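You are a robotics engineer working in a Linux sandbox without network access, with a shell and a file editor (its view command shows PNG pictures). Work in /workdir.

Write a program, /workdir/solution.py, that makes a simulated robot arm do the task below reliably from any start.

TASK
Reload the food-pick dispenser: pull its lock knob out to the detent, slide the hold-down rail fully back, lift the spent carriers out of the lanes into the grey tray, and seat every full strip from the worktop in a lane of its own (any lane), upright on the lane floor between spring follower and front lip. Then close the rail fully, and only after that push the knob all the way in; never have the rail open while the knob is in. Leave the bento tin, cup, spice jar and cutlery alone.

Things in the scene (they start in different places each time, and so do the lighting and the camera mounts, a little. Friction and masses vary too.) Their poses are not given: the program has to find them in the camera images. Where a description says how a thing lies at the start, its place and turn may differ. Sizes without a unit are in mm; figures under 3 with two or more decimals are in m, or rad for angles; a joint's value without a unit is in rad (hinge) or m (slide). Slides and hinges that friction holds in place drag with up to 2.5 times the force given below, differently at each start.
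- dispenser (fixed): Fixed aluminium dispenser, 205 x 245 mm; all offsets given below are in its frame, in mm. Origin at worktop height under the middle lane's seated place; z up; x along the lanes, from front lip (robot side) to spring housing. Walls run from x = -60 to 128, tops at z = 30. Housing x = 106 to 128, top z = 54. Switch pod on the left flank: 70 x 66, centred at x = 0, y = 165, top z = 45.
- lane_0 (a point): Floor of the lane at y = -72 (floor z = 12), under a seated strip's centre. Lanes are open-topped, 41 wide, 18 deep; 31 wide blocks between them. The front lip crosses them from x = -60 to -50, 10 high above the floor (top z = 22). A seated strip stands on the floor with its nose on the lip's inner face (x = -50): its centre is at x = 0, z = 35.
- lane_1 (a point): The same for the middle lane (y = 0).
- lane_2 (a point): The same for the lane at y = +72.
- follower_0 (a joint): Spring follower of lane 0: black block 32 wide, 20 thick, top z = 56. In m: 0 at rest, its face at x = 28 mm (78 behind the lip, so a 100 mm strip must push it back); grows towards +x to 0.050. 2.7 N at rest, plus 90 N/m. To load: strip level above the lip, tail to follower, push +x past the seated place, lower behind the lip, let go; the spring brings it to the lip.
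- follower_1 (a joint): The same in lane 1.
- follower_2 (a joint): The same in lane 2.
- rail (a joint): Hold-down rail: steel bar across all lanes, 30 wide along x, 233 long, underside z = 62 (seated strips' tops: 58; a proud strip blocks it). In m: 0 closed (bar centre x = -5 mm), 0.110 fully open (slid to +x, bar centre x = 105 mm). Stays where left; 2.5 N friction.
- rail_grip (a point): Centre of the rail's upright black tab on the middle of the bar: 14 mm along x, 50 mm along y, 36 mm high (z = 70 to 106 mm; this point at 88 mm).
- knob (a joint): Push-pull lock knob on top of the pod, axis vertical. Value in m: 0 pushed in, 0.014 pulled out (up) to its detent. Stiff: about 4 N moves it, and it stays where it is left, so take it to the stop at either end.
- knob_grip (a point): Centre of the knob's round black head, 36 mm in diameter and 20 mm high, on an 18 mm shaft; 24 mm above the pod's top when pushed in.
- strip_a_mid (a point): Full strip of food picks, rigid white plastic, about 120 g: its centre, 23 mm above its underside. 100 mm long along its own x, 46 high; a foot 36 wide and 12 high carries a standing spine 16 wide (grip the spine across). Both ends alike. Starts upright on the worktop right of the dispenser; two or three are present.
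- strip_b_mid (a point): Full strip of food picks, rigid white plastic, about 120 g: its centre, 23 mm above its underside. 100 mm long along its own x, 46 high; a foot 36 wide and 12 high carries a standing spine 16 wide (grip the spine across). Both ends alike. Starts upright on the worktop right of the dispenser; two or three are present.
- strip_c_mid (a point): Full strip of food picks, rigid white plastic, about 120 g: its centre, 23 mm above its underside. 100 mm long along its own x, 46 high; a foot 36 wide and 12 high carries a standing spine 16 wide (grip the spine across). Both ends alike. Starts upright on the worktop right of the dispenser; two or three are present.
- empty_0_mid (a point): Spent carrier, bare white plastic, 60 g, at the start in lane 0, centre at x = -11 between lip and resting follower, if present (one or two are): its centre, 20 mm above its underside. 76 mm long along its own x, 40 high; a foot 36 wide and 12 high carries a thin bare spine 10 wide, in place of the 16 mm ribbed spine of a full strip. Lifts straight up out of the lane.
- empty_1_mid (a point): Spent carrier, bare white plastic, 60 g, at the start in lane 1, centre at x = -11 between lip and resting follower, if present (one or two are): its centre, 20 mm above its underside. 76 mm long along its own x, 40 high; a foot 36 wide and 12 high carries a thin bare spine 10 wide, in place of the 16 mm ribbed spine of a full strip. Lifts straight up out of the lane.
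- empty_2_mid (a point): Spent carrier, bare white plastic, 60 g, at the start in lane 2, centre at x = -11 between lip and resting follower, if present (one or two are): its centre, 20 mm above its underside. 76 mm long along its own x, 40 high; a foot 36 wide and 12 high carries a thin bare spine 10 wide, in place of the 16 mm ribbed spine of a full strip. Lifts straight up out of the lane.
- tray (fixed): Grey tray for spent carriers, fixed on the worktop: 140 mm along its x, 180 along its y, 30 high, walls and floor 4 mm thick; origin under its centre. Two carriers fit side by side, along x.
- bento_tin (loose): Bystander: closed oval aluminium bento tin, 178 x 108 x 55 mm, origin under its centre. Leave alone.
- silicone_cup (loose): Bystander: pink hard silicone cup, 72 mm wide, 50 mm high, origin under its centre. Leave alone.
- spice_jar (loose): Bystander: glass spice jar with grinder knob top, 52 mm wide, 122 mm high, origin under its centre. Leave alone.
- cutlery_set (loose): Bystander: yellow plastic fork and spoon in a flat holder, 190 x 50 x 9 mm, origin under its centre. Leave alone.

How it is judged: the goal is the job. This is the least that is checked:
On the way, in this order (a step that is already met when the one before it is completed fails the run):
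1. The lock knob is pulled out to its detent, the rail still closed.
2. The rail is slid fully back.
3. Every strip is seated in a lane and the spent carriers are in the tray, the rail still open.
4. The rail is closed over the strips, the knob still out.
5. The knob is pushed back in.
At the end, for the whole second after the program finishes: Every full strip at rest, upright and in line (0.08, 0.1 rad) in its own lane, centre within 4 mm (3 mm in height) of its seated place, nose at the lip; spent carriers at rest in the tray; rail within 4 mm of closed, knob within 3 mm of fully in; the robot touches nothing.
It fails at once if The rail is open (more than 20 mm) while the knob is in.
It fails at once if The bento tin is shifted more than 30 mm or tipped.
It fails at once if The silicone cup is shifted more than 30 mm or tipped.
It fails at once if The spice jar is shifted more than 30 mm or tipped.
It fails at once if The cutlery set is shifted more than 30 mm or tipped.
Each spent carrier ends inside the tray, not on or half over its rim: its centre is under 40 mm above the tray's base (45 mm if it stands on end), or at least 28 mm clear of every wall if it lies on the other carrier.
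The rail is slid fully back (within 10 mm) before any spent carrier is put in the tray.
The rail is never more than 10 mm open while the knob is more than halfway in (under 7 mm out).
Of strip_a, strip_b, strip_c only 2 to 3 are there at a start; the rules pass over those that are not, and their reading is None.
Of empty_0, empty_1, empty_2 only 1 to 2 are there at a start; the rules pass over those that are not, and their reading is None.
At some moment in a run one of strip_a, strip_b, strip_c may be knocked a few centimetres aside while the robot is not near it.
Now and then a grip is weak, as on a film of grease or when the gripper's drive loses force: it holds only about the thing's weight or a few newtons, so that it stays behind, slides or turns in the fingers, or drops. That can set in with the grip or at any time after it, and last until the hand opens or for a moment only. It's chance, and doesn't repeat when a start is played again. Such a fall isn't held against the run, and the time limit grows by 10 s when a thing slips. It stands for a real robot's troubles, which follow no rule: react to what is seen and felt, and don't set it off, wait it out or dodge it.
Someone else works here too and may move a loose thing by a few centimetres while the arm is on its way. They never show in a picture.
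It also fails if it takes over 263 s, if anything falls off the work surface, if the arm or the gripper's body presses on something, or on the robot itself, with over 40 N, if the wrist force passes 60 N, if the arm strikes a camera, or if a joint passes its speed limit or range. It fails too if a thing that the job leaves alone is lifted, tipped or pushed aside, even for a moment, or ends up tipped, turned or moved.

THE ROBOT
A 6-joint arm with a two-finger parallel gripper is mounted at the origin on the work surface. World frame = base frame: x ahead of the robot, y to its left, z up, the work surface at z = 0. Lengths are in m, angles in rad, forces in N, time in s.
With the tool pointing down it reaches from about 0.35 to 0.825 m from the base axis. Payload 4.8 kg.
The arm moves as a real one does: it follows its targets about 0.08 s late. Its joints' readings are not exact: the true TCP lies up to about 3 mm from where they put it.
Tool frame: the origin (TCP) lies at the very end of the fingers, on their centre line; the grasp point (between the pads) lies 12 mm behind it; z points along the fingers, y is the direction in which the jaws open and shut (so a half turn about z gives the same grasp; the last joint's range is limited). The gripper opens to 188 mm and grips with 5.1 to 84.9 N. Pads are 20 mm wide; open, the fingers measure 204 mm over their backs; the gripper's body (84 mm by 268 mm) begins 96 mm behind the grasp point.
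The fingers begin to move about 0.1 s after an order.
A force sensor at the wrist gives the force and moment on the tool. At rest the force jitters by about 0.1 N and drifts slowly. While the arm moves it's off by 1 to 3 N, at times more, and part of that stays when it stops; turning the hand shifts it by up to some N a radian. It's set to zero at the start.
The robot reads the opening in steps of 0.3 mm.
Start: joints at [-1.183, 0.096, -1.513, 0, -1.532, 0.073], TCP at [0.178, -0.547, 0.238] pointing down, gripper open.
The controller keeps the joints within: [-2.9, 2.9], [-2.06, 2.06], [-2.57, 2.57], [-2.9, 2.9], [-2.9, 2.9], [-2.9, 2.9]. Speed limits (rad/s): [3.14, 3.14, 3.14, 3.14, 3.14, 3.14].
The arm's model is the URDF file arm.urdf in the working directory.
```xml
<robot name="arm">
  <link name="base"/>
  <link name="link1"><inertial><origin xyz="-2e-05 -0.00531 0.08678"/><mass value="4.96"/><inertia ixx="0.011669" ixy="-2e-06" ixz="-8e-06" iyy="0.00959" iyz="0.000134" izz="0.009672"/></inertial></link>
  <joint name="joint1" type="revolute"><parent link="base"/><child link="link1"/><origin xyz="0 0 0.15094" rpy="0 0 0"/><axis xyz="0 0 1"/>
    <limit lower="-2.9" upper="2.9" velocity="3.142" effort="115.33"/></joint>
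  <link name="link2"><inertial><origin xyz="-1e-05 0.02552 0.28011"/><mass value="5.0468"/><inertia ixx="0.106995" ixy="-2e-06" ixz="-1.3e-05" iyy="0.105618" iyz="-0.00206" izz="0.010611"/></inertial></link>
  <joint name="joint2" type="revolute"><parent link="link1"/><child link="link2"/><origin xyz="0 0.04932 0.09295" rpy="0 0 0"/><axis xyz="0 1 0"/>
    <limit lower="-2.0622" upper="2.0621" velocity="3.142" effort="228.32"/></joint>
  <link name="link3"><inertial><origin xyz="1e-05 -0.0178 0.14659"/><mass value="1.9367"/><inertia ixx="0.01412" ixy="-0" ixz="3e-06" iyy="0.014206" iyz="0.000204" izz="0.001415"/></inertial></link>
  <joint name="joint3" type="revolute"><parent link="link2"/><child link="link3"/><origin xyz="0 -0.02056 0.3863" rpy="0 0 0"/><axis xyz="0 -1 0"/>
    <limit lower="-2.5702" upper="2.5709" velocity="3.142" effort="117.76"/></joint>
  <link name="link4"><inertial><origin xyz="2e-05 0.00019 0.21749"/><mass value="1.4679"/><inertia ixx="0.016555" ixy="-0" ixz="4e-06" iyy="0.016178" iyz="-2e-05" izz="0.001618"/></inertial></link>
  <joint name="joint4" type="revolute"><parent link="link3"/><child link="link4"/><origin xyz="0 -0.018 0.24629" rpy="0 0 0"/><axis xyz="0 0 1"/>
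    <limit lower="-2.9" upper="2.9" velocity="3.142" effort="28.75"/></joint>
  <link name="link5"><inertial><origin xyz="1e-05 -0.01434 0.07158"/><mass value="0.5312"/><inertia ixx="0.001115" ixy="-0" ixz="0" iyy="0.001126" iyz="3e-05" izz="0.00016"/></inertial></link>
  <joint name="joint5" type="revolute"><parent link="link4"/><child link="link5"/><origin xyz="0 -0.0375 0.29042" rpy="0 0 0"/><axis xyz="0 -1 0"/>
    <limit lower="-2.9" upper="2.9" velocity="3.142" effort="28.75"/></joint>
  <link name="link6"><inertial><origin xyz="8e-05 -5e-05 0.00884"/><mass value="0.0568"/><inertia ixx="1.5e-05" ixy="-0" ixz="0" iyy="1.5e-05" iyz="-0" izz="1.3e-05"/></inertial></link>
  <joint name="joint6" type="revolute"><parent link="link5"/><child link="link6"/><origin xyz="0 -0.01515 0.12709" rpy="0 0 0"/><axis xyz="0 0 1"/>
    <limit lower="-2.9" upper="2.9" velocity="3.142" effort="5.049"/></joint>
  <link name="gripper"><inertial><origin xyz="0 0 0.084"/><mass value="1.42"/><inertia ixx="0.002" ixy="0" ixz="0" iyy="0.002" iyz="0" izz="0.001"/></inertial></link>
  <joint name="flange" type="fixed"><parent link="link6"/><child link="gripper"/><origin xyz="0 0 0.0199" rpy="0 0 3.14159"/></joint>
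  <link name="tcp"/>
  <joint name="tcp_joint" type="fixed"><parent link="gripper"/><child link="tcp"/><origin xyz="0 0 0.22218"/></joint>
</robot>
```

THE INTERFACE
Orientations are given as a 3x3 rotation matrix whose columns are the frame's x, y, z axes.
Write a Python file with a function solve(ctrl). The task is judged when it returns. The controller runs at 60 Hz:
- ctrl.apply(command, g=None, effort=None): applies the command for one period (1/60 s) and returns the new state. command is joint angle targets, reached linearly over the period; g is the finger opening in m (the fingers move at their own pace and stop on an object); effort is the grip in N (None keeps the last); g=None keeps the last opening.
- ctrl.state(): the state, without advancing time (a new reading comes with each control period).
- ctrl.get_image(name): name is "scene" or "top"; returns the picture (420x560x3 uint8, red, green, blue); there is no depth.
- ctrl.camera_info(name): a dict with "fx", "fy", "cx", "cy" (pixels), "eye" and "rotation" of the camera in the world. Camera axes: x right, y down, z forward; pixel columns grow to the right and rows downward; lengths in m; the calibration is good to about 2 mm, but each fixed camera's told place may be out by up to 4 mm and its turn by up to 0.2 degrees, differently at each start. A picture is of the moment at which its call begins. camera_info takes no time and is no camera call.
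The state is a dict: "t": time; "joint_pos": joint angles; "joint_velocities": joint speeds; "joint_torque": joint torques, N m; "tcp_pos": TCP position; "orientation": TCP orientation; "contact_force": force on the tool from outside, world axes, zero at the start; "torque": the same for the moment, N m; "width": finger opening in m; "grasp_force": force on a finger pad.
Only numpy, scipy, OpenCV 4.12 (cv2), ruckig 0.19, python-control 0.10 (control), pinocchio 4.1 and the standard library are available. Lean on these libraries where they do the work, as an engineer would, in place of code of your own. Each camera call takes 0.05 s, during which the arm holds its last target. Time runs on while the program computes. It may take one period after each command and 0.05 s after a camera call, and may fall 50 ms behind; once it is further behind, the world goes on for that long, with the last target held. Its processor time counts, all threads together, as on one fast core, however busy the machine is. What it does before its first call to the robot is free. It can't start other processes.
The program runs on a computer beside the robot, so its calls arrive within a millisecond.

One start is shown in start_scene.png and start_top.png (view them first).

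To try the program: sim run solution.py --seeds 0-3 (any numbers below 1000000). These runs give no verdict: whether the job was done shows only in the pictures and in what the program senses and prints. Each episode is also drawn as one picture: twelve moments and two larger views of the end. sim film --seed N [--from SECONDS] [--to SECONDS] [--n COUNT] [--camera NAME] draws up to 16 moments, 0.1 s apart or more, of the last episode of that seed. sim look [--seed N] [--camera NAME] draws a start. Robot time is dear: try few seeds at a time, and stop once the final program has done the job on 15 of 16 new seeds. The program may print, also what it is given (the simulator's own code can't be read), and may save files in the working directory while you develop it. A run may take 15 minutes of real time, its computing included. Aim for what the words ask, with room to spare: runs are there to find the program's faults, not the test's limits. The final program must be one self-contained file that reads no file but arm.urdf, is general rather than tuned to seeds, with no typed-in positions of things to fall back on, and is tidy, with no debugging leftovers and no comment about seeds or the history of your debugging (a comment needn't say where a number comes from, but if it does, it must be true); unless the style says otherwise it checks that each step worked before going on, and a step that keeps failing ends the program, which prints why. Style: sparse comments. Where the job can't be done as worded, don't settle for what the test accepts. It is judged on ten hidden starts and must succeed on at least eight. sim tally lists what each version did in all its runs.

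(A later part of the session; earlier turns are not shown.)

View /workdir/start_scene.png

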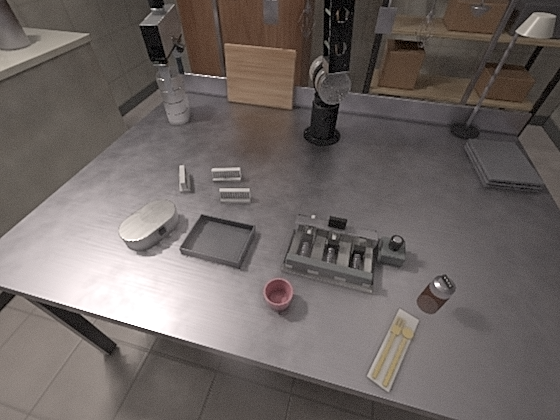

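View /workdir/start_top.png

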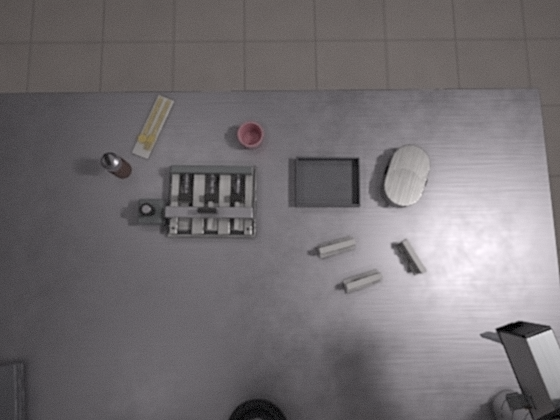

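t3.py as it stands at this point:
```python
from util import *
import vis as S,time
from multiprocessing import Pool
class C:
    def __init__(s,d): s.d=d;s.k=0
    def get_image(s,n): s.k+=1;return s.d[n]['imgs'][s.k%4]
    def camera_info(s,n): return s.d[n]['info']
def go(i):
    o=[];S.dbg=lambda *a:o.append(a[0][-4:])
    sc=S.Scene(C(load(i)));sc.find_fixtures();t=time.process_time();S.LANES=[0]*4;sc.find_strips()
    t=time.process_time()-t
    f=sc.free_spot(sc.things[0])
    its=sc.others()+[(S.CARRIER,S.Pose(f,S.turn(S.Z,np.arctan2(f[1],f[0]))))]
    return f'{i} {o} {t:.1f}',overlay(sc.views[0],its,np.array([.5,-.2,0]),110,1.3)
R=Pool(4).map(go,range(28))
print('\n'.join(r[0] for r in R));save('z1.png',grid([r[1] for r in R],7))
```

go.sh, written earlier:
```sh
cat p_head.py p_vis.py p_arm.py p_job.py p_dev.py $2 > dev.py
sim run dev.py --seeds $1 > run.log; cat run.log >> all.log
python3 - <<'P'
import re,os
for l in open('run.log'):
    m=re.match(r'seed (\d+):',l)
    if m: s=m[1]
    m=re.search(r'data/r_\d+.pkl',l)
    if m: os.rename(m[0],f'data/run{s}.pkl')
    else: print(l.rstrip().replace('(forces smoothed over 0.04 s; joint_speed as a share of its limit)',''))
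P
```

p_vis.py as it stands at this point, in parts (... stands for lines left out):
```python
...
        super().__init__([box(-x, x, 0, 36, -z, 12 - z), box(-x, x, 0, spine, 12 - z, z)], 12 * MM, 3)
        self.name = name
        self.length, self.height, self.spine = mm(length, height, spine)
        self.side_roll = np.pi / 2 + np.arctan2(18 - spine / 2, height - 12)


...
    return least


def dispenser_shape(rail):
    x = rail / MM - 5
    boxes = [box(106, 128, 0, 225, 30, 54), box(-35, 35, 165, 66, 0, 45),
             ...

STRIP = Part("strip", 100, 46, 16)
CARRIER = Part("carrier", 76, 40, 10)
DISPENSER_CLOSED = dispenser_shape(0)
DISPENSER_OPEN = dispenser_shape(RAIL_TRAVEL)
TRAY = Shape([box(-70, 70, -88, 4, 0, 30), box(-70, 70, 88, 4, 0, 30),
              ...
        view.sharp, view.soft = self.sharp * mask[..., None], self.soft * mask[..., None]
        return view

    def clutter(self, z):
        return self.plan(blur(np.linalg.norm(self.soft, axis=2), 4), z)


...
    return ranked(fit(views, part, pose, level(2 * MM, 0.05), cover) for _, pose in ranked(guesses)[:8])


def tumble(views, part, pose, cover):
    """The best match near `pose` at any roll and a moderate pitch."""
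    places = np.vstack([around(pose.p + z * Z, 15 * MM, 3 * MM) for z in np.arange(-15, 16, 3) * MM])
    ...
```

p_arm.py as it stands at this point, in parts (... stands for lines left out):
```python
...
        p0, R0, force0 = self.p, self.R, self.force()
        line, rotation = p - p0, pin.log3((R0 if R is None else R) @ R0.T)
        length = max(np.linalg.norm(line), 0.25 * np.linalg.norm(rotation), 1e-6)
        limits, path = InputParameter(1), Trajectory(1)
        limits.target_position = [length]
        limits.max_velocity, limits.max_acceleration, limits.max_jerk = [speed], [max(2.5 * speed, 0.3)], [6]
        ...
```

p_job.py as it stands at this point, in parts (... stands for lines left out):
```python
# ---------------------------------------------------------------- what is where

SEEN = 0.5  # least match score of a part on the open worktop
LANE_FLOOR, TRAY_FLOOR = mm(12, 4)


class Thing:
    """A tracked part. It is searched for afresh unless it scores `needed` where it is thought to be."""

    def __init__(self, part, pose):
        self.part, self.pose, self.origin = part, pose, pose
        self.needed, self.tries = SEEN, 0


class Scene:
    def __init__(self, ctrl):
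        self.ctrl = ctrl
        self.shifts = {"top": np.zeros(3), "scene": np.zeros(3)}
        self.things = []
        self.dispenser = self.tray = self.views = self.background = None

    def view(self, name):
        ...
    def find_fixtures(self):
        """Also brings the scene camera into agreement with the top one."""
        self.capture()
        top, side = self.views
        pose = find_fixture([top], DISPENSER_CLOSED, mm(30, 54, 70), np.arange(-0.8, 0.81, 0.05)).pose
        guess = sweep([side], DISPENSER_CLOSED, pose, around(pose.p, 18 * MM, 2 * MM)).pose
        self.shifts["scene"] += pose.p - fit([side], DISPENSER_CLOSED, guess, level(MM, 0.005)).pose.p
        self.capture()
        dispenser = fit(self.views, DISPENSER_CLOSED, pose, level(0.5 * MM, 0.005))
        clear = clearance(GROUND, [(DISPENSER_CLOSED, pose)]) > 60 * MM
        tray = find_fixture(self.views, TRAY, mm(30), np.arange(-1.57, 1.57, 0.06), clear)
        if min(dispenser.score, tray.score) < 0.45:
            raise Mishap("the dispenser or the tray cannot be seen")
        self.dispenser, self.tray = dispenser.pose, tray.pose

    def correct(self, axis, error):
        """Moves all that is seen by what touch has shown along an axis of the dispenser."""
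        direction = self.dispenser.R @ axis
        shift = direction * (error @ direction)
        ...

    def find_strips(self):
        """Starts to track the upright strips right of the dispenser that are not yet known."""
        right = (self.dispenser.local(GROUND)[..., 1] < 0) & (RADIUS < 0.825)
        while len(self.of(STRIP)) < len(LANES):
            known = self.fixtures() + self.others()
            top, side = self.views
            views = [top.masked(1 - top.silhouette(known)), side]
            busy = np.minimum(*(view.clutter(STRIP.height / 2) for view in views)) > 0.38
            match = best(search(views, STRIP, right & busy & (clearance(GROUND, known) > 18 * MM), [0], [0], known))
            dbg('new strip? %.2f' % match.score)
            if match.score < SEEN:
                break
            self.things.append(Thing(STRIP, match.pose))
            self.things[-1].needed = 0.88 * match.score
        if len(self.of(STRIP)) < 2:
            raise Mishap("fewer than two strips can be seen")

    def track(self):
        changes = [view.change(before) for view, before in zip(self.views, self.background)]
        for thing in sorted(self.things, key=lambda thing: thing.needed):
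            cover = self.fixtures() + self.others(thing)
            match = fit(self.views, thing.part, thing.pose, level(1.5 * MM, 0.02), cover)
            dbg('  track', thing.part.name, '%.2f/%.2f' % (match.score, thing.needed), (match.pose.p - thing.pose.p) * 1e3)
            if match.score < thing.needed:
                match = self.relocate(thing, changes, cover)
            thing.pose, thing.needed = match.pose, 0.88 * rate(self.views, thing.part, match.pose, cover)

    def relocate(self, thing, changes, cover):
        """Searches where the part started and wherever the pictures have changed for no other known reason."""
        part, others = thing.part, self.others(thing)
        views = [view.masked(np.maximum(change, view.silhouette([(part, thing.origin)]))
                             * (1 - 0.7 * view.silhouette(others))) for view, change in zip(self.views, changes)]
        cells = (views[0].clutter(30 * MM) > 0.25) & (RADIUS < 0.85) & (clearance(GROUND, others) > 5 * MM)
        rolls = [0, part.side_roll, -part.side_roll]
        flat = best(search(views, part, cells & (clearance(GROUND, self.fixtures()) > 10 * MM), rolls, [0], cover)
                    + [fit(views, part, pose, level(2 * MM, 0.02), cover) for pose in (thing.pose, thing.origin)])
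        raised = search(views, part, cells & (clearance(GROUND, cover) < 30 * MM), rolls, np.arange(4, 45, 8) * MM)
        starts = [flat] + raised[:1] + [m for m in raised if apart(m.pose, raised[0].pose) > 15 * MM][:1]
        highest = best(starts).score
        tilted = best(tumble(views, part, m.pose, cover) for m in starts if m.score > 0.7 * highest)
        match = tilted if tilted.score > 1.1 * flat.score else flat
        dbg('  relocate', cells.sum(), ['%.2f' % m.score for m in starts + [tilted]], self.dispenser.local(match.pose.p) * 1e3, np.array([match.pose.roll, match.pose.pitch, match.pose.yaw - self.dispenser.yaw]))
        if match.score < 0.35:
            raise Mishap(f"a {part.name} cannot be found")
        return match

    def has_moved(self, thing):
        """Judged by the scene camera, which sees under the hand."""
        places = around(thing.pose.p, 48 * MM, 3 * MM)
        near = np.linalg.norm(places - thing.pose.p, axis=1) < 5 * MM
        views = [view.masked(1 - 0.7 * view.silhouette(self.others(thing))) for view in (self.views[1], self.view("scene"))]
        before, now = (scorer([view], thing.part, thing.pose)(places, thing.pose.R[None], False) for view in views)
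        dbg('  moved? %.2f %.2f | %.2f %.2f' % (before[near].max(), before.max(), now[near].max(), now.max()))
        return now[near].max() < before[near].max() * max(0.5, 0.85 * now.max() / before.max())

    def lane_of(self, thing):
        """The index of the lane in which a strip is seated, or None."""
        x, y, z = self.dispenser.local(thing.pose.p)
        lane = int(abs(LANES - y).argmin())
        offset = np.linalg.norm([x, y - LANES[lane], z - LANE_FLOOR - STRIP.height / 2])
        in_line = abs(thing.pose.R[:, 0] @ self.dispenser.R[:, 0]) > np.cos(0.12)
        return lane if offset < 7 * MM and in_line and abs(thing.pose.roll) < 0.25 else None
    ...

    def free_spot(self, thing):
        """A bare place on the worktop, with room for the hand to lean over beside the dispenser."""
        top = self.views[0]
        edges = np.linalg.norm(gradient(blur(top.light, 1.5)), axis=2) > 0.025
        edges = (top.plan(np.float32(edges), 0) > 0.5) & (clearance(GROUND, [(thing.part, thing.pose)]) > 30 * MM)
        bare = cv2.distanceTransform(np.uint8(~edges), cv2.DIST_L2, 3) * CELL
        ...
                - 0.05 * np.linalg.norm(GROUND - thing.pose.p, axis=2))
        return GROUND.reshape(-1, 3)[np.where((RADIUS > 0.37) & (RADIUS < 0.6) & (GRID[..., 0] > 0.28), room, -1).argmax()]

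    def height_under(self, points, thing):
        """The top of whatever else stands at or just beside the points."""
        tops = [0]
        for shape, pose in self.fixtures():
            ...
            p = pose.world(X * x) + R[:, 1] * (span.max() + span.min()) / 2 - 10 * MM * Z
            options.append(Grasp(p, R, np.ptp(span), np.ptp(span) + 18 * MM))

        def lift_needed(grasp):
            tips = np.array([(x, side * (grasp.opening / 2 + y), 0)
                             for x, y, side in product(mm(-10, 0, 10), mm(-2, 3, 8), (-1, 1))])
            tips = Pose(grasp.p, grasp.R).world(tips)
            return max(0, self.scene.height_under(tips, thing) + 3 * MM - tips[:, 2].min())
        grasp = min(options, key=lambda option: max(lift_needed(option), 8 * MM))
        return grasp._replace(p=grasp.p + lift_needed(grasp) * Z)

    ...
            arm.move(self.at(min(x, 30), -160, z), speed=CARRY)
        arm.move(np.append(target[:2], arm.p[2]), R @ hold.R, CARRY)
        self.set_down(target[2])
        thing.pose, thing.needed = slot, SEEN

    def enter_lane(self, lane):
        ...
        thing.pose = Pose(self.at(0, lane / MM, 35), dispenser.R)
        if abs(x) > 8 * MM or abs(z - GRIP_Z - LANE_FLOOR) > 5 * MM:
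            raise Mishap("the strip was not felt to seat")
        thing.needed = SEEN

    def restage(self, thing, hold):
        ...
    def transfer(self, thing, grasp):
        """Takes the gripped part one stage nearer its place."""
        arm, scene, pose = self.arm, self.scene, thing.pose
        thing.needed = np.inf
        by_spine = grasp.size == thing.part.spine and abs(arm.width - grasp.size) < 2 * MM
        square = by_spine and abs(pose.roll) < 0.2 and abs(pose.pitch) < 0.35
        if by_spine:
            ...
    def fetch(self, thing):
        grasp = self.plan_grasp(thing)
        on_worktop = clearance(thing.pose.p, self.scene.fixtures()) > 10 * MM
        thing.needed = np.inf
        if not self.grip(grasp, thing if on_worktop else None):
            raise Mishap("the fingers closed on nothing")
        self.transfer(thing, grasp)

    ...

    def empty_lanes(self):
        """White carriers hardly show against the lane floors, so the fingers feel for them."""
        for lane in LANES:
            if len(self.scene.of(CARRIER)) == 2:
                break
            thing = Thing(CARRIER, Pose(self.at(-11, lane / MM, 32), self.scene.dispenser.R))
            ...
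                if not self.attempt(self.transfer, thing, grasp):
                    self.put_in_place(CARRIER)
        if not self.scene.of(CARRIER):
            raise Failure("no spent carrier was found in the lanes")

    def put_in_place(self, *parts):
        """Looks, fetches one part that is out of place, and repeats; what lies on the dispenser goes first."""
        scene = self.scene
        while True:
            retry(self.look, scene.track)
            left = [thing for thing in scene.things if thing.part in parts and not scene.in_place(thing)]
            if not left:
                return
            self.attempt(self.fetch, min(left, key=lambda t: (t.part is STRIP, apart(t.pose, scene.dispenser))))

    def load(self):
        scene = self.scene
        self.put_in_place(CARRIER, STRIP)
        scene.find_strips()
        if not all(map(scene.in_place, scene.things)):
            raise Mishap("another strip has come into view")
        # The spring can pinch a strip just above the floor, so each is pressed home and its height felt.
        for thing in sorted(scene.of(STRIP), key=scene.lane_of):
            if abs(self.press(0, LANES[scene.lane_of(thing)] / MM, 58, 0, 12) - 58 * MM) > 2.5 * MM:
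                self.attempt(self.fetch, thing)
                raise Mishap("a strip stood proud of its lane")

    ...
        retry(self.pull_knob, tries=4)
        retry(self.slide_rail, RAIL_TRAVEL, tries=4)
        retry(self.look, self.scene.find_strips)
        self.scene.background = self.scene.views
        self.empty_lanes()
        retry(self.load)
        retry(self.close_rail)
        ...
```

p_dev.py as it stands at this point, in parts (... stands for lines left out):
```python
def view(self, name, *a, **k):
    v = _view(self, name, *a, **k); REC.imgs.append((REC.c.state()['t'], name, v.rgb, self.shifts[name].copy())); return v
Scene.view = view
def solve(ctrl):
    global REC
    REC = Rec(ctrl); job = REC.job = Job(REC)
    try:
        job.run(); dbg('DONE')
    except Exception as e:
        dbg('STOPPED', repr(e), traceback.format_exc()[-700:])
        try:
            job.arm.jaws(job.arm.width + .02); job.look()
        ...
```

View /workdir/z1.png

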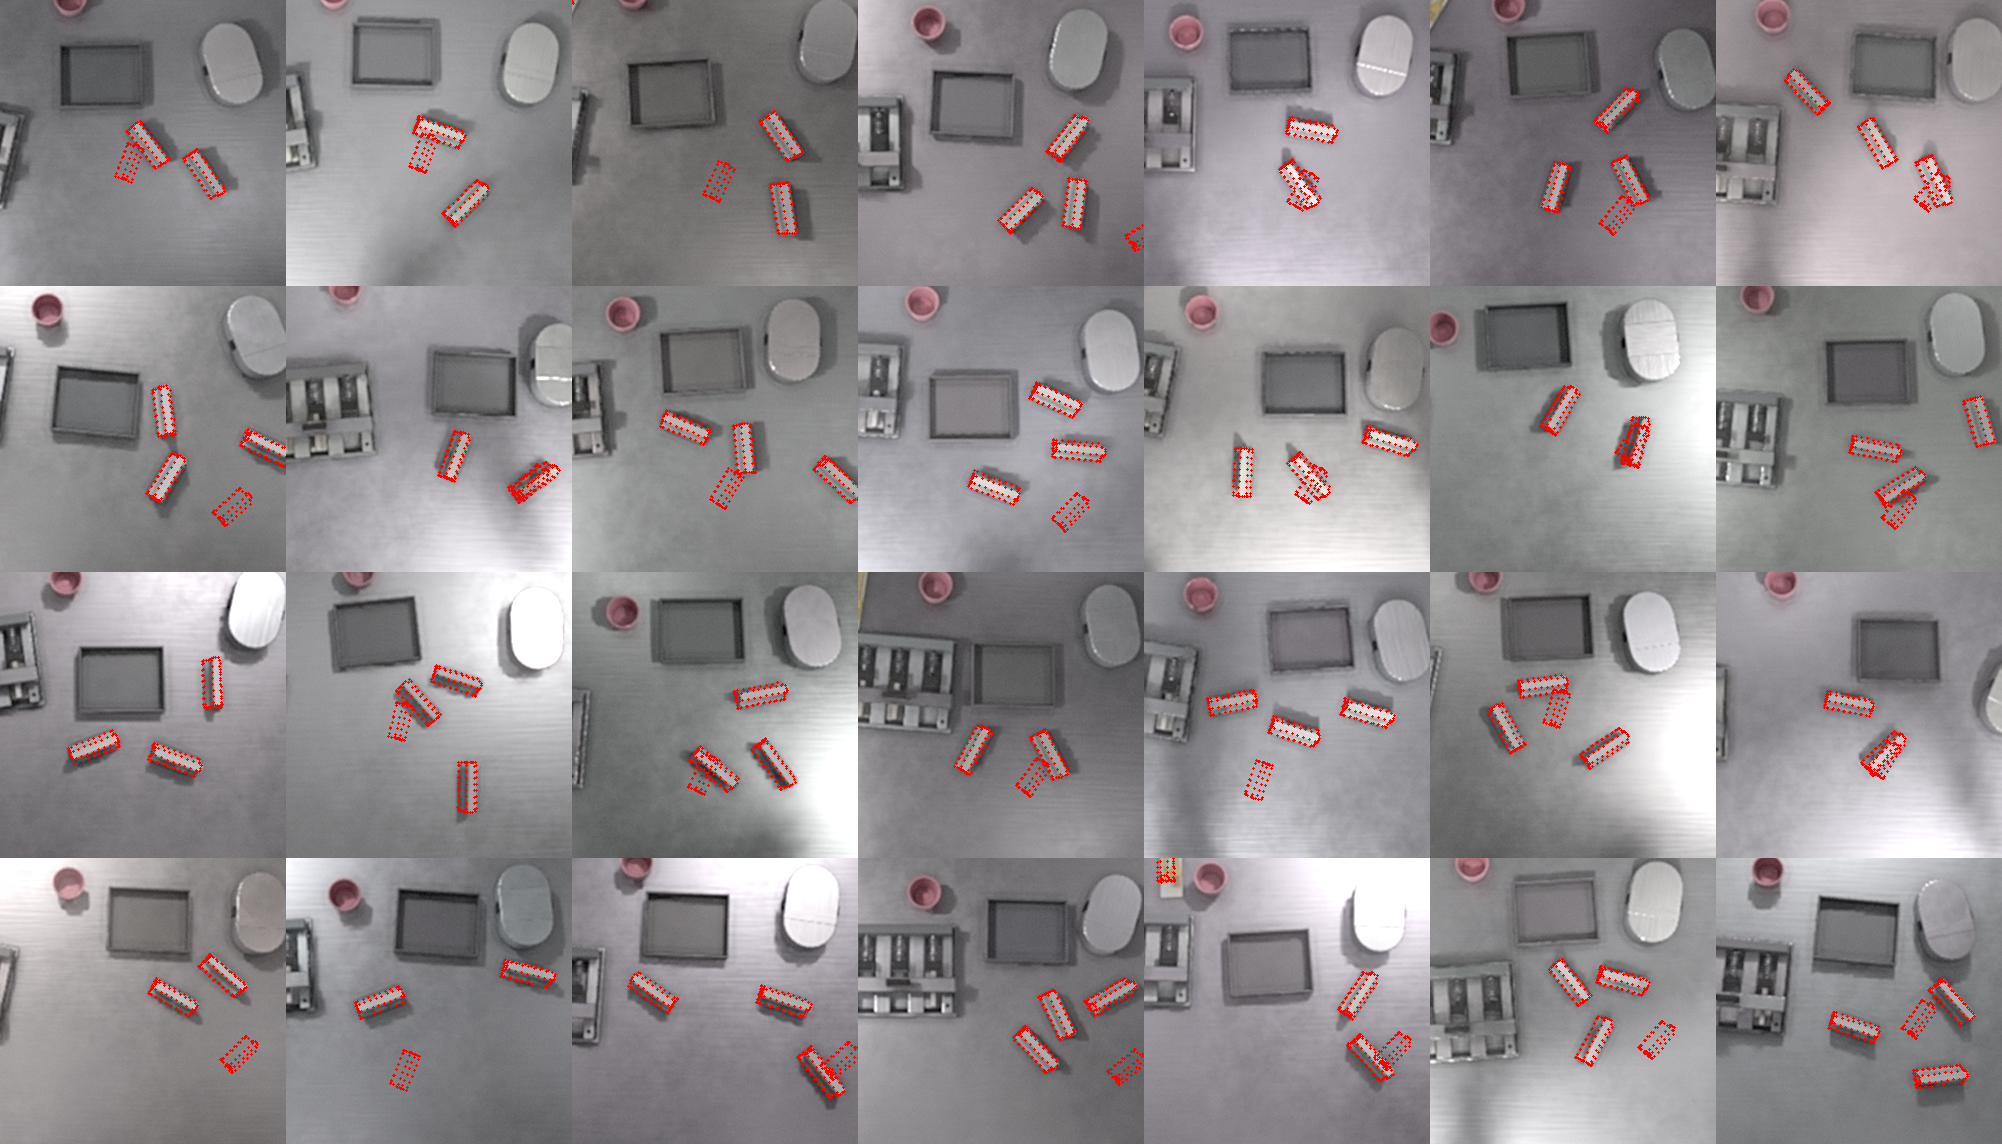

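```bash
cd /workdir; cat > ed.py <<'E'
class F:
    def __init__(s,n): s.n=n;s.s=open(n).read()
    def r(s,a,b):
        assert a in s.s,a
        s.s=s.s.replace(a,b);open(s.n,'w').write(s.s);return s
    def b(s,a,z,b):
        i=s.s.index(a);j=s.s.index(z,i) if z else len(s.s);s.s=s.s[:i]+b+s.s[j:];open(s.n,'w').write(s.s);return s
E
python3 - <<'E'
from ed import F
v=F('p_vis.py')
v.b('def tumble(',None,'''class Relief:
    """Height map of boxes on the worktop, one pixel to the millimetre."""

    def __init__(self, placed):
        self.heights = np.zeros(np.int32(self.pixels(GRID[-1, -1]))[::-1], np.float32)
        solids = [corners for shape, pose in placed for corners in pose.world(shape.corners).reshape(-1, 8, 3)]
        for corners in sorted(solids, key=lambda c: c[:, 2].max()):
            outline = cv2.convexHull(np.int32(self.pixels(corners).round()))
            cv2.fillConvexPoly(self.heights, outline, corners[:, 2].max())

    @staticmethod
    def pixels(points):
        return (points[..., 1::-1] - GRID[0, 0, ::-1]) / MM

    def landing(self, offsets, places):
        """The height at which a body with the given surface points comes to rest at each place."""
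        pixels = np.float32(self.pixels(places))[:, None] + np.float32(offsets[:, 1::-1] / MM)
        return (cv2.remap(self.heights, pixels, None, cv2.INTER_NEAREST) - offsets[:, 2]).max(1)


def tumble(views, part, pose, cover, reliefs):
    """The best match near `pose`, at any roll and a moderate pitch, that rests on one of the reliefs."""
    def landed(R, places):
        offsets = part.core @ R.T
        return np.vstack([np.column_stack([places[:, :2], r.landing(offsets, places) + MM]) for r in reliefs])

    def refine(guess):
        score, found = fit(views, part, guess.pose, FREE, cover)
        misfit = abs(landed(found.R, around(found.p, 2 * MM, MM))[:, 2] - found.p[2]).min()
        return Match(score * np.interp(misfit, mm(2, 10), (1, 0.6)), found)

    nearby, guesses = around(pose.p, 15 * MM, 2.5 * MM), []
    for yaw, pitch, roll in product((-0.1, 0, 0.1), np.linspace(-0.6, 0.6, 9), np.arange(16) * np.pi / 8):
        R = Rotation.from_euler("ZYX", (pose.yaw + yaw, pitch, roll)).as_matrix()
        guesses.append(sweep(views, part, Pose(pose.p, R), landed(R, nearby)))
    return best(map(refine, ranked(guesses)[:12]))


''')
v.r('''        self.side_roll =''','''        self.core = Shape(self.boxes + mm([1], [-1]), 3 * MM).points
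        self.side_roll =''')
v.b('def dispenser_shape','STRIP = ','''def rail_boxes(travel):
    x = travel / MM - 5
    return [box(x - 15, x + 15, 0, 233, 62, 70), box(x - 7, x + 7, 0, 50, 70, 106)]


''')
v.b('DISPENSER_CLOSED =','TRAY =','''BODY = ([box(106, 128, 0, 225, 30, 54), box(-35, 35, 165, 66, 0, 45)]
        + [box(-60, 128, y, width, 12, 30) for y, width in ((-102.5, 20), (-36, 31), (36, 31), (102.5, 20))]
        + [box(-60, -50, y, 41, 12, 22) for y in LANES / MM])
BASE = [box(-68, 137, 0, 245, 0, 12)]
FOLLOWERS = [box(28, 48, y, 32, 12, 56) for y in LANES / MM]
DISPENSER_CLOSED = Shape(BODY + FOLLOWERS + rail_boxes(0))
DISPENSER_OPEN = Shape(BASE + BODY + FOLLOWERS + rail_boxes(RAIL_TRAVEL))
DISPENSER_RIGID = Shape(BASE + BODY + rail_boxes(RAIL_TRAVEL))
''')
v.r('''    def clutter(self, z):
''','''    def contrast(self, z):
        return self.plan(np.linalg.norm(gradient(blur(self.light, 1.5)), axis=2), z)

    def colourful(self):
        colour = np.linalg.norm([tint - np.median(tint) for tint in self.channels[1:]], axis=0)
        return blur(np.float32(self.plan(blur(colour, 1), 0) > 0.6), 6) > 0.1

    def clutter(self, z):
''')
F('p_arm.py').r('BUMP = 22\n','').r('> BUMP','> bump').r('''        limits, path =''','''        bump = 30 if speed < SLOW / 2 else 20
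        limits, path =''')
j=F('p_job.py')
j.b('SEEN =','LANE_FLOOR,','''SEEN, CONFIRMED = 0.55, 0.45  # least match score of a new part, and of one that was felt to be there
''')
j.b('class Thing','class Scene','''class Thing:
    """A tracked part. It is searched for afresh unless it scores `needed` where it is thought to be."""

    def __init__(self, part, pose, views, needed):
        self.part, self.pose, self.needed = part, pose, needed
        self.origin, self.before = pose, views
        self.handled, self.tries, self.ruled_out = False, 0, []


''')
j.r(' = self.background = None',' = None').r('        self.scene.background = self.scene.views\n','')
j.b('        right = (self','        if len(self.of(STRIP)) < 2','''        top, side = self.views
        z = STRIP.height / 2
        cells = ((GRID[..., 1] < self.dispenser.p[1]) & (RADIUS < 0.825) & ~top.colourful()
                 & (np.minimum(top.clutter(z), side.clutter(z)) > 0.38)
                 & (blur(top.contrast(z), 5) > 0.015) & (blur(side.contrast(z), 5) > 0.015))
        while len(self.of(STRIP)) < len(LANES):
            known = self.fixtures() + self.others()
            views = [top.masked(1 - top.silhouette(known)), side]
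            score, pose = best(search(views, STRIP, cells & (clearance(GROUND, known) > 18 * MM), [0], [0], known))
            dbg('new strip? %.2f' % score, pose and np.round([blur(v.contrast(z), 5)[tuple(np.int32((pose.p[:2] - GRID[0, 0]) / CELL))] for v in self.views], 3))
            if score < SEEN:
                break
            self.things.append(Thing(STRIP, pose, self.views, 0.88 * score))
''')
j.b('    def track(','    def has_moved','''    def track(self):
        for thing in sorted(self.things, key=lambda thing: thing.needed):
            cover = self.fixtures() + self.others(thing)
            score, pose = fit(self.views, thing.part, thing.pose, level(1.5 * MM, 0.02), cover)
            if thing.needed == CONFIRMED or score < thing.needed: dbg('  track', thing.part.name, '%.2f/%.2f' % (score, thing.needed), (pose.p - thing.pose.p) * 1e3)
            if score < thing.needed:
                pose = self.relocate(thing, cover)
            thing.pose, thing.needed = pose, 0.88 * rate(self.views, thing.part, pose, cover)
            if not thing.handled:
                thing.origin, thing.before = pose, self.views

    def relocate(self, thing, cover):
        """Searches where the part was before it was handled, and wherever the pictures have changed since."""
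        part, others = thing.part, self.others(thing)
        views = [view.masked(np.maximum(view.change(before), view.silhouette([(part, thing.origin)]))
                             * (1 - 0.7 * view.silhouette(others))) for view, before in zip(self.views, thing.before)]
        cells = (views[0].clutter(30 * MM) > 0.25) & (RADIUS < 0.85) & (clearance(GROUND, others) > 5 * MM)
        rolls = [0, part.side_roll, -part.side_roll]

        def possible(matches):
            return [m for m in matches if all(apart(m.pose, empty) > 10 * MM for empty in thing.ruled_out)]

        worktop = cells & (clearance(GROUND, self.fixtures()) > 10 * MM)
        flat = search(views, part, worktop, rolls + [np.pi], [0], cover)
        match = best(possible(flat + [fit(views, part, pose, level(2 * MM, 0.02), cover)
                                      for pose in (thing.pose, thing.origin)]))
        dbg('  relocate flat %.2f' % match.score)
        if thing.handled or match.score < SEEN:
            crowded = cells & (clearance(GROUND, cover) < 45 * MM)
            raised = possible(search(views, part, crowded, rolls, np.arange(4, 45, 8) * MM))
            starts = raised[:1] + [m for m in raised if apart(m.pose, raised[0].pose) > 15 * MM][:1]
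            reliefs = [Relief(cover), Relief([(DISPENSER_RIGID, self.dispenser)] + cover[1:])]
            tilted = best(possible(tumble(views, part, m.pose, cover, reliefs)
                                   for m in starts if m.score > 0.6 * match.score))
            dbg('  raised', ['%.2f' % m.score for m in starts + [tilted]])
            if tilted.score > 1.08 * match.score:
                match = tilted
        if match.score < 0.3:
            raise Mishap(f"a {part.name} cannot be found")
        dbg('  at', self.dispenser.local(match.pose.p) * 1e3, np.array([match.pose.roll, match.pose.pitch, match.pose.yaw - self.dispenser.yaw]))
        return match.pose

''')
j.b('        top = self.views[0]\n        edges','        bare =','''        edges = (self.views[0].contrast(0) > 0.025) & (clearance(GROUND, [(thing.part, thing.pose)]) > 30 * MM)
''')
j.b('\n    def height_under','\n\n# -----','')
j.b('''
        def lift_needed''','        grasp = min(','''        relief = Relief(self.scene.fixtures() + self.scene.others(thing))

        def lift_needed(grasp):
            tips = np.array([(x, side * (grasp.opening / 2 + y), 0)
                             for x, y, side in product(mm(*range(-12, 13, 3)), mm(-2, 1, 4, 7, 10), (-1, 1))])
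            return max(0, relief.landing(tips @ grasp.R.T, grasp.p[None])[0] + 3 * MM - grasp.p[2])

''')
j.r('slot, SEEN','slot, CONFIRMED').r('thing.needed = SEEN','thing.needed = CONFIRMED')
j.r('''        thing.needed = np.inf
        by_spine''','''        thing.needed, thing.handled, thing.ruled_out = np.inf, True, []
        by_spine''')
j.r('''            raise Mishap("the fingers closed on nothing")''','''            thing.ruled_out.append(thing.pose)
            raise Mishap("the fingers closed on nothing")''')
j.b('''        for lane in LANES:
            if len(self.scene.of(CARRIER''','            raise Failure("no spent','''        scene = self.scene
        for lane in LANES:
            thing = Thing(CARRIER, Pose(self.at(-11, lane / MM, 32), scene.dispenser.R), scene.views, CONFIRMED)
            grasp = self.plan_grasp(thing)
            if len(scene.of(CARRIER)) < 2 and retry(self.grip, grasp):
                scene.things.append(thing)
                self.attempt(self.transfer, thing, grasp)
                self.put_in_place(CARRIER)
        if not scene.of(CARRIER):
''')
d=F('p_dev.py')
d.r('def solve(ctrl)','''_rel = Scene.relocate
FOUND = []
def relocate(self, thing, cover):
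    p = _rel(self, thing, cover); FOUND.append((len(REC.imgs), thing.part.name, tuple(p), thing.handled)); return p
Scene.relocate = relocate
def solve(ctrl)''').r('dict(log=','dict(found=FOUND, log=').r("traceback.format_exc()[-700:]","'' if isinstance(e, Failure) else traceback.format_exc()[-700:]")
F('t3.py').r('a[0][-4:]','a[0][-4:]+str(a[1])')
E
cat > t4.py <<'E'
from util import *
from vis import *
for i in range(4):
    d=pickle.load(open(f'data/run{i}.pkl','rb'));D=Pose(*d['D']);I=d['imgs']
    ks=[k for k in range(len(I)) if I[k][1]=='top' and I[k][0]>20][:2]
    for k in ks:
        V=[View(d['info'][n],[im],s) for t,n,im,s in I[k:k+2]]
        print(i,['%.2f'%fit(V,CARRIER,Pose(D.world(mm(-11,y/MM,32)),D.R),level(.001,.01),[(DISPENSER_OPEN,D)]).score for y in LANES])
E
cat p_head.py p_vis.py p_arm.py p_job.py > vis.py; export OMP_NUM_THREADS=1 OPENBLAS_NUM_THREADS=1; python3 t3.py; python3 t4.py
cat > p_inj.py <<'E'

# development harness: loosens the jaws at chosen places to exercise the recovery code
def _loc(j): return j.scene.dispenser.local(j.arm.tcp) * 1e3
C_, S_ = 0.010, 0.016
PLANS = {
 0: [(C_, lambda p: p[2] > 75), (S_, lambda p: p[1] > -230 and p[2] > 84)],
 1: [(C_, lambda p: p[1] < -95), (S_, lambda p: p[1] > -20)],
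 2: [(C_, lambda p: p[1] < -215), (S_, lambda p: p[1] > -100 and p[2] < 55 and p[0] > -14)],
 3: [(C_, lambda p: p[2] > 80 and min(abs(p[1] - LANES * 1e3)) > 8), (S_, lambda p: p[1] > -150)],
}
_apply = Rec.apply
def apply(s, q, g=None, e=None):
    if not hasattr(s, 'plan'): s.plan = list(PLANS[PLAN]); s.loose = None
    a = s.job.arm
    if g: s.loose = None
    if a.held and s.loose is None:
        for it in s.plan:
            if abs(a.held - it[0]) < .002 and it[1](_loc(s.job)):
                s.plan.remove(it); s.loose = [a.held + .002, 24]; dbg('INJECT', _loc(s.job)); break
    if s.loose and s.loose[1] > 0:
        s.loose[1] -= 1; g = s.loose[0]
    return _apply(s, q, g, e)
Rec.apply = apply
E
cat > inj.sh <<'E'
(cat p_inj.py; echo "PLAN=$2") > p_inj2.py; bash go.sh $1 p_inj2.py
E
cat > fo.py <<'E'
from util import *
from vis import *
import sys
l=[]
for i in sys.argv[1:]:
    d=pickle.load(open(f'data/run{i}.pkl','rb'))
    for k,n,p,h in d['found']:
        if h:
          for t,c,im,s in d['imgs'][k-2:k]:
            v=View(d['info'][c],[im],s)
            for its in ([],[(STRIP if n=='strip' else CARRIER,Pose(*p))]):
                l.append(cv2.putText(overlay(v,its,p[0],30,4),f'{i} {t:.0f}',(3,15),0,.5,(255,255,0)))
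save('z1.png',grid(l,8))
E
bash inj.sh 4 0; bash inj.sh 2 1; python3 fo.py 4 2
```

View /workdir/z1.png

```text
0 ['1.11[0.059 0.092]', '0.99[0.05  0.093]', '0.39[0.04 0.04]'] 1.3
1 ['0.97[0.052 0.085]', '0.88[0.041 0.062]', '0.35[0.04  0.104]'] 1.3
2 ['1.19[0.063 0.068]', '1.07[0.059 0.062]', '0.52[0.028 0.023]'] 1.5
3 ['1.13[0.062 0.036]', '1.12[0.062 0.037]', '1.05[0.055 0.047]', '0.30[0.059 0.033]'] 1.9
4 ['0.85[0.058 0.063]', '0.83[0.054 0.073]', '0.36[0.025 0.042]'] 1.4
5 ['1.05[0.064 0.107]', '1.04[0.076 0.059]', '1.03[0.083 0.067]', '0.36[0.063 0.091]'] 2.0
6 ['1.09[0.044 0.057]', '0.84[0.045 0.049]', '0.81[0.043 0.039]', '0.28[0.017 0.061]'] 1.6
7 ['1.10[0.047 0.076]', '1.04[0.07  0.042]', '0.88[0.074 0.061]', '0.29[0.033 0.038]'] 1.9
8 ['0.88[0.058 0.04 ]', '0.77[0.06  0.051]', '0.35[0.029 0.055]'] 1.3
9 ['1.05[0.055 0.068]', '1.02[0.045 0.094]', '0.95[0.066 0.09 ]', '0.32[0.041 0.064]'] 2.0
10 ['1.08[0.05  0.091]', '0.89[0.042 0.069]', '0.86[0.057 0.083]', '0.27[0.032 0.041]'] 1.9
11 ['1.05[0.036 0.114]', '0.92[0.064 0.121]', '0.80[0.061 0.106]', '0.38[0.035 0.135]'] 2.1
12 ['0.73[0.065 0.062]', '0.73[0.063 0.078]', '0.50[0.017 0.021]'] 1.3
13 ['0.94[0.06  0.052]', '0.88[0.04  0.048]', '0.81[0.032 0.086]', '0.28[0.016 0.069]'] 1.6
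14 ['0.94[0.083 0.042]', '0.93[0.062 0.069]', '0.79[0.075 0.04 ]', '0.29[0.038 0.034]'] 1.7
15 ['0.88[0.058 0.07 ]', '0.82[0.062 0.051]', '0.67[0.055 0.082]', '0.35[0.073 0.05 ]'] 1.7
16 ['0.84[0.089 0.077]', '0.83[0.088 0.08 ]', '0.73[0.038 0.074]', '0.42[0.044 0.099]'] 1.8
17 ['1.13[0.057 0.093]', '1.02[0.068 0.067]', '0.43[0.052 0.061]'] 1.0
18 ['1.13[0.052 0.064]', '0.89[0.057 0.086]', '0.78[0.057 0.077]', '0.35[0.036 0.03 ]'] 1.6
19 ['1.04[0.04  0.106]', '0.99[0.064 0.075]', '0.65[0.058 0.076]', '0.40[0.083 0.094]'] 1.6
20 ['0.86[0.046 0.09 ]', '0.82[0.049 0.091]', '0.35[0.046 0.052]'] 1.2
21 ['1.10[0.063 0.072]', '0.94[0.072 0.071]', '0.33[0.03 0.08]'] 1.0
22 ['1.06[0.073 0.038]', '0.91[0.078 0.058]', '0.41[0.045 0.062]'] 1.0
23 ['1.04[0.076 0.072]', '0.88[0.065 0.042]', '0.75[0.07  0.041]', '0.33[0.083 0.044]'] 1.5
24 ['1.16[0.055 0.076]', '1.07[0.062 0.097]', '1.05[0.065 0.044]', '0.31[0.041 0.084]'] 1.4
25 ['0.93[0.063 0.082]', '0.83[0.029 0.071]', '0.41[0.028 0.027]'] 1.2
26 ['0.89[0.061 0.075]', '0.72[0.057 0.077]', '0.70[0.053 0.079]', '0.30[0.031 0.041]'] 1.3
27 ['0.90[0.069 0.067]', '0.90[0.06  0.028]', '0.75[0.069 0.032]', '0.31[0.048 0.029]'] 1.5
0 ['0.21', '0.71', '0.32']
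0 ['0.08', '0.29', '0.33']
1 ['0.65', '0.29', '0.39']
1 ['0.31', '0.30', '0.39']
2 ['0.21', '0.72', '0.38']
2 ['0.20', '0.36', '0.38']
3 ['0.37', '0.72', '0.71']
3 ['0.37', '0.35', '0.40']
seed 4: ran (151.22 s, 6.42 s of it while the program computed)
  peaks : {'wrist_N': 22.63, 'joint_speed': 0.68}
  printed:
    5.8   press 104.97330225756754 [-0.407  0.362  6.558]
    9.0 correct [0.058 2.073 0.   ]
    14.6 correct [ 0.823 -0.023  0.   ]
    16.6 knob 14.175939756475298 [ 11.562   5.783 -17.256]
    24.5 rail 110.56465533135948 [107.189   0.376  83.181] [-13.222   3.332   7.116] 0.017248
    29.3 new strip? 0.86 [0.06  0.066]
    29.8 new strip? 0.84 [0.058 0.071]
    30.1 new strip? 0.38 [0.029 0.067]
    35.3   grip 0.3 of 10.0 [ 0.111 -0.083 -0.112]
    39.3   grip 0.3 of 10.0 [-0.084  0.167 -0.008]
    43.2   grip 9.9 of 10.0 [-0.067  0.068  0.175]
    43.9 INJECT [-11.297  71.838  76.128]
    44.5 carrier: it fell from the fingers
    48.9   track carrier 0.55/inf [-2.214 -2.552  0.   ]
    49.2   relocate flat 0.55
    50.8   raised ['0.71', '0.66']
    50.8   at [-13.65   71.078  39.204] [-2.903 -0.045 -0.018]
    56.2   grip 9.9 of 37.8 [0.281 5.567 0.75 ]
    63.1   set down 8.178570267065151
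    67.2   track carrier 0.55/0.45 [-7.383  4.542  0.   ]
    70.6   moved? 0.56 0.56 | 0.59 0.59
    72.3   grip 15.7 of 16.0 [-0.104  0.312  0.556]
    74.2 INJECT [ -46.86  -228.911   88.851]
    74.9 strip: it fell from the fingers
    78.7   track strip 0.05/inf [ 2.515 -3.685  0.   ]
    79.3   relocate flat 1.04
    79.3   raised ['0.00']
    79.3   at [ -41.317 -223.26    23.   ] [ 0.    -0.     0.464]
    82.6   moved? 0.73 0.73 | 0.71 0.71
    84.3   grip 15.7 of 16.0 [ 0.026 -0.017 -0.277]
    84.9 strip: it fell from the fingers
    88.8   track strip 1.08/inf [-2.774  0.065  0.   ]
    89.4   relocate flat 1.08
    89.4   raised ['0.00']
    89.4   at [ -44.066 -223.263   23.   ] [ 0.    -0.     0.467]
    92.7   moved? 0.73 0.73 | 0.71 0.71
    94.3   grip 15.7 of 16.0 [-0.131  0.054  0.042]
    101.7   push [ 7.927 71.999 25.269] [-5.866 -0.917 -0.844]
    102.6   lower [11.278 73.643 15.102] [-7.261 -0.925  9.903]
    103.5   lip [-1.935 71.352 15.803] [ 4.838  0.745 -3.048]
    108.0   track strip 0.75/0.45 [-1.289 -1.121  0.   ]
    111.3   moved? 0.58 0.58 | 0.53 0.53
    112.9   grip 15.7 of 16.0 [-0.049  0.13   0.51 ]
    120.7   push [ 7.219 -0.225 25.663] [-5.206 -0.579 -1.202]
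    121.8   lower [12.056  1.506 11.978] [-7.532 -0.217 11.152]
    122.7   lip [ 0.47  -1.311 13.311] [ 5.668  0.453 -2.989]
    127.1   track strip 0.72/0.45 [-1.237 -1.726  0.   ]
    127.6 new strip? 0.36 [0.029 0.066]
    132.1   press 56.92988139013987 [-0.132  0.544 13.836]
    135.0   press 56.9410798885897 [-0.26   0.577 13.989]
    142.8 rail 0.5956398497685188 [-6.028 -0.095 83.221] [13.018  0.062 -8.927] 0.017248
    148.7   press 77.85743684292214 [-2.204  0.2   18.047]
    149.9 DONE
seed 4 drawn, picture: /workdir/pics/film_34_4.png
1 run
seed 2: ran (210.71 s, 16.51 s of it while the program computed)
  peaks : {'wrist_N': 19.35, 'joint_speed': 0.67}; upsets: ['strip_b knocked at 51.5 s', 'strip_a was moved 19 mm at 61.9 s']
  printed:
    6.0   press 104.95996160092662 [-0.932  0.356  6.751]
    8.7 correct [0.053 0.322 0.   ]
    14.3 correct [-3.126  0.518 -0.   ]
    15.9 knob 14.212126102433144 [ -3.551   0.144 -17.363]
    23.7 rail 110.82190571900306 [107.446   0.471  83.159] [-12.565   5.363   5.368] 0.017248
    28.8 new strip? 1.20 [0.064 0.069]
    29.3 new strip? 1.06 [0.056 0.059]
    29.8 new strip? 0.52 [0.028 0.023]
    35.1   grip 0.3 of 10.0 [-0.044 -0.131 -0.191]
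    38.9   grip 9.9 of 10.0 [0.003 0.07  0.268]
    40.6 INJECT [ -9.898 -98.108  87.403]
    41.2 carrier: it fell from the fingers
    45.3   track carrier 0.35/inf [-1.838  0.903  0.   ]
    45.6   relocate flat 0.96
    49.0   raised ['0.93', '0.66', '1.03']
    49.0   at [  11.871 -155.887   20.   ] [ 0.    -0.     0.182]
    52.6   moved? 0.62 0.62 | 0.52 0.52
    54.3   grip 9.9 of 10.0 [-0.146 -0.157 -0.046]
    59.4   set down 6.06733624289334
    63.4   track carrier 0.90/0.45 [-0.497  0.411  0.   ]
    63.4   track strip 0.14/0.94 [ 1.474 -3.587  0.   ]
    64.5   relocate flat 1.08
    64.5   at [  71.992 -510.173   23.   ] [ 0.    -0.     0.745]
    64.5   track strip 0.20/1.05 [-4.912  4.765  0.   ]
    65.4   relocate flat 1.06
    65.4   at [ -24.202 -570.427   23.   ] [ 0.    -0.     0.294]
    71.0   grip 0.3 of 10.0 [ 0.108 -0.262  0.072]
    78.3   moved? 0.51 0.51 | 0.43 0.43
    79.9   grip 15.7 of 16.0 [ 0.064 -0.065  0.782]
    84.1 INJECT [-33.301 -19.573  84.95 ]
    84.7 strip: it fell from the fingers
    89.2   track strip 0.01/inf [-4.222 -0.648  0.   ]
    89.5   relocate flat 0.55
    93.9   raised ['0.78', '0.52', '0.98']
    93.9   at [-37.192 -18.236  43.4  ] [-1.603  0.069  3.167]
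    99.2   grip 45.6 of 46.8 [ 0.22  -0.141  0.025]
    100.6   restage [ 0.408 -0.078  0.   ] -1.6033158842145068 False
    105.3   set down 7.280675080328806
    109.4   track strip 0.77/inf [-1.974  0.252  0.   ]
    110.1   relocate flat 1.03
    110.2   raised ['0.09', '0.03', '0.00']
    110.2   at [ -41.221 -305.963   14.165] [ 1.857 -0.    -0.013]
    113.5   moved? 0.63 0.63 | 0.58 0.58
    115.2   grip 99.8 of 100.0 [-0.139  0.242  0.847]
    116.3   restage [ 0.405 -0.081  0.   ] 1.856847768512215 True
    119.5   set down -0.05205054495561155
    127.4   set down -1.6847954686295754
    133.1   track strip 0.62/inf [-1.212 -1.498  0.   ]
    133.7   relocate flat 0.87
    133.8   raised ['0.08', '0.00']
    133.8   at [ -44.51  -289.543   23.   ] [ 3.142 -0.     3.112]
    137.1   moved? 0.54 0.54 | 0.47 0.47
    138.8   grip 99.5 of 100.0 [-0.726  0.122  1.567]
    139.9   restage [ 0.324 -0.219  0.   ] -3.141592653589793 True
    143.6   set down 0.09897352127395502
    147.3   track strip 0.79/inf [-5.713 -1.742  0.   ]
    148.0   relocate flat 1.06
    148.2   raised ['0.20', '0.07', '0.00']
    148.2   at [-106.778 -464.188   23.   ] [ 0.    -0.     2.725]
    151.1   moved? 0.72 0.72 | 0.60 0.60
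    152.7   grip 15.7 of 16.0 [0.043 0.148 0.366]
    160.4   push [ 7.158 72.204 25.478] [-5.2   -1.737 -0.127]
    161.5   lower [ 9.572 74.461 11.918] [-8.535 -2.713 12.93 ]
    162.5   lip [-3.161 72.023 12.294] [ 1.273 -0.544 -0.022]
    167.2   track strip 0.72/0.45 [-0.502 -1.169  0.   ]
    170.0   moved? 0.63 0.63 | 0.53 0.53
    171.7   grip 15.7 of 16.0 [-0.123  0.289  0.928]
    179.5   push [ 7.13  -0.197 25.389] [-5.53  -1.862 -0.719]
    180.6   lower [10.665  2.476 11.995] [-7.691 -2.517 12.655]
    181.6   lip [-2.675  0.041 12.926] [ 4.07   1.626 -2.6  ]
    186.2   track strip 0.86/0.45 [-0.97  -0.614  0.   ]
    186.7 new strip? 0.52 [0.028 0.023]
    191.3   press 56.941161599804055 [-0.46   0.48  13.801]
    194.3   press 56.955429147190344 [-0.705  0.375 13.682]
    202.2 rail 0.7216650123472202 [-5.902 -0.32  83.284] [13.11  -4.43  -8.374] 0.017248
    208.1   press 77.83440410437682 [-1.624 -0.374 17.963]
    209.3 DONE
seed 2 drawn, picture: /workdir/pics/film_35_2.png
1 run
```

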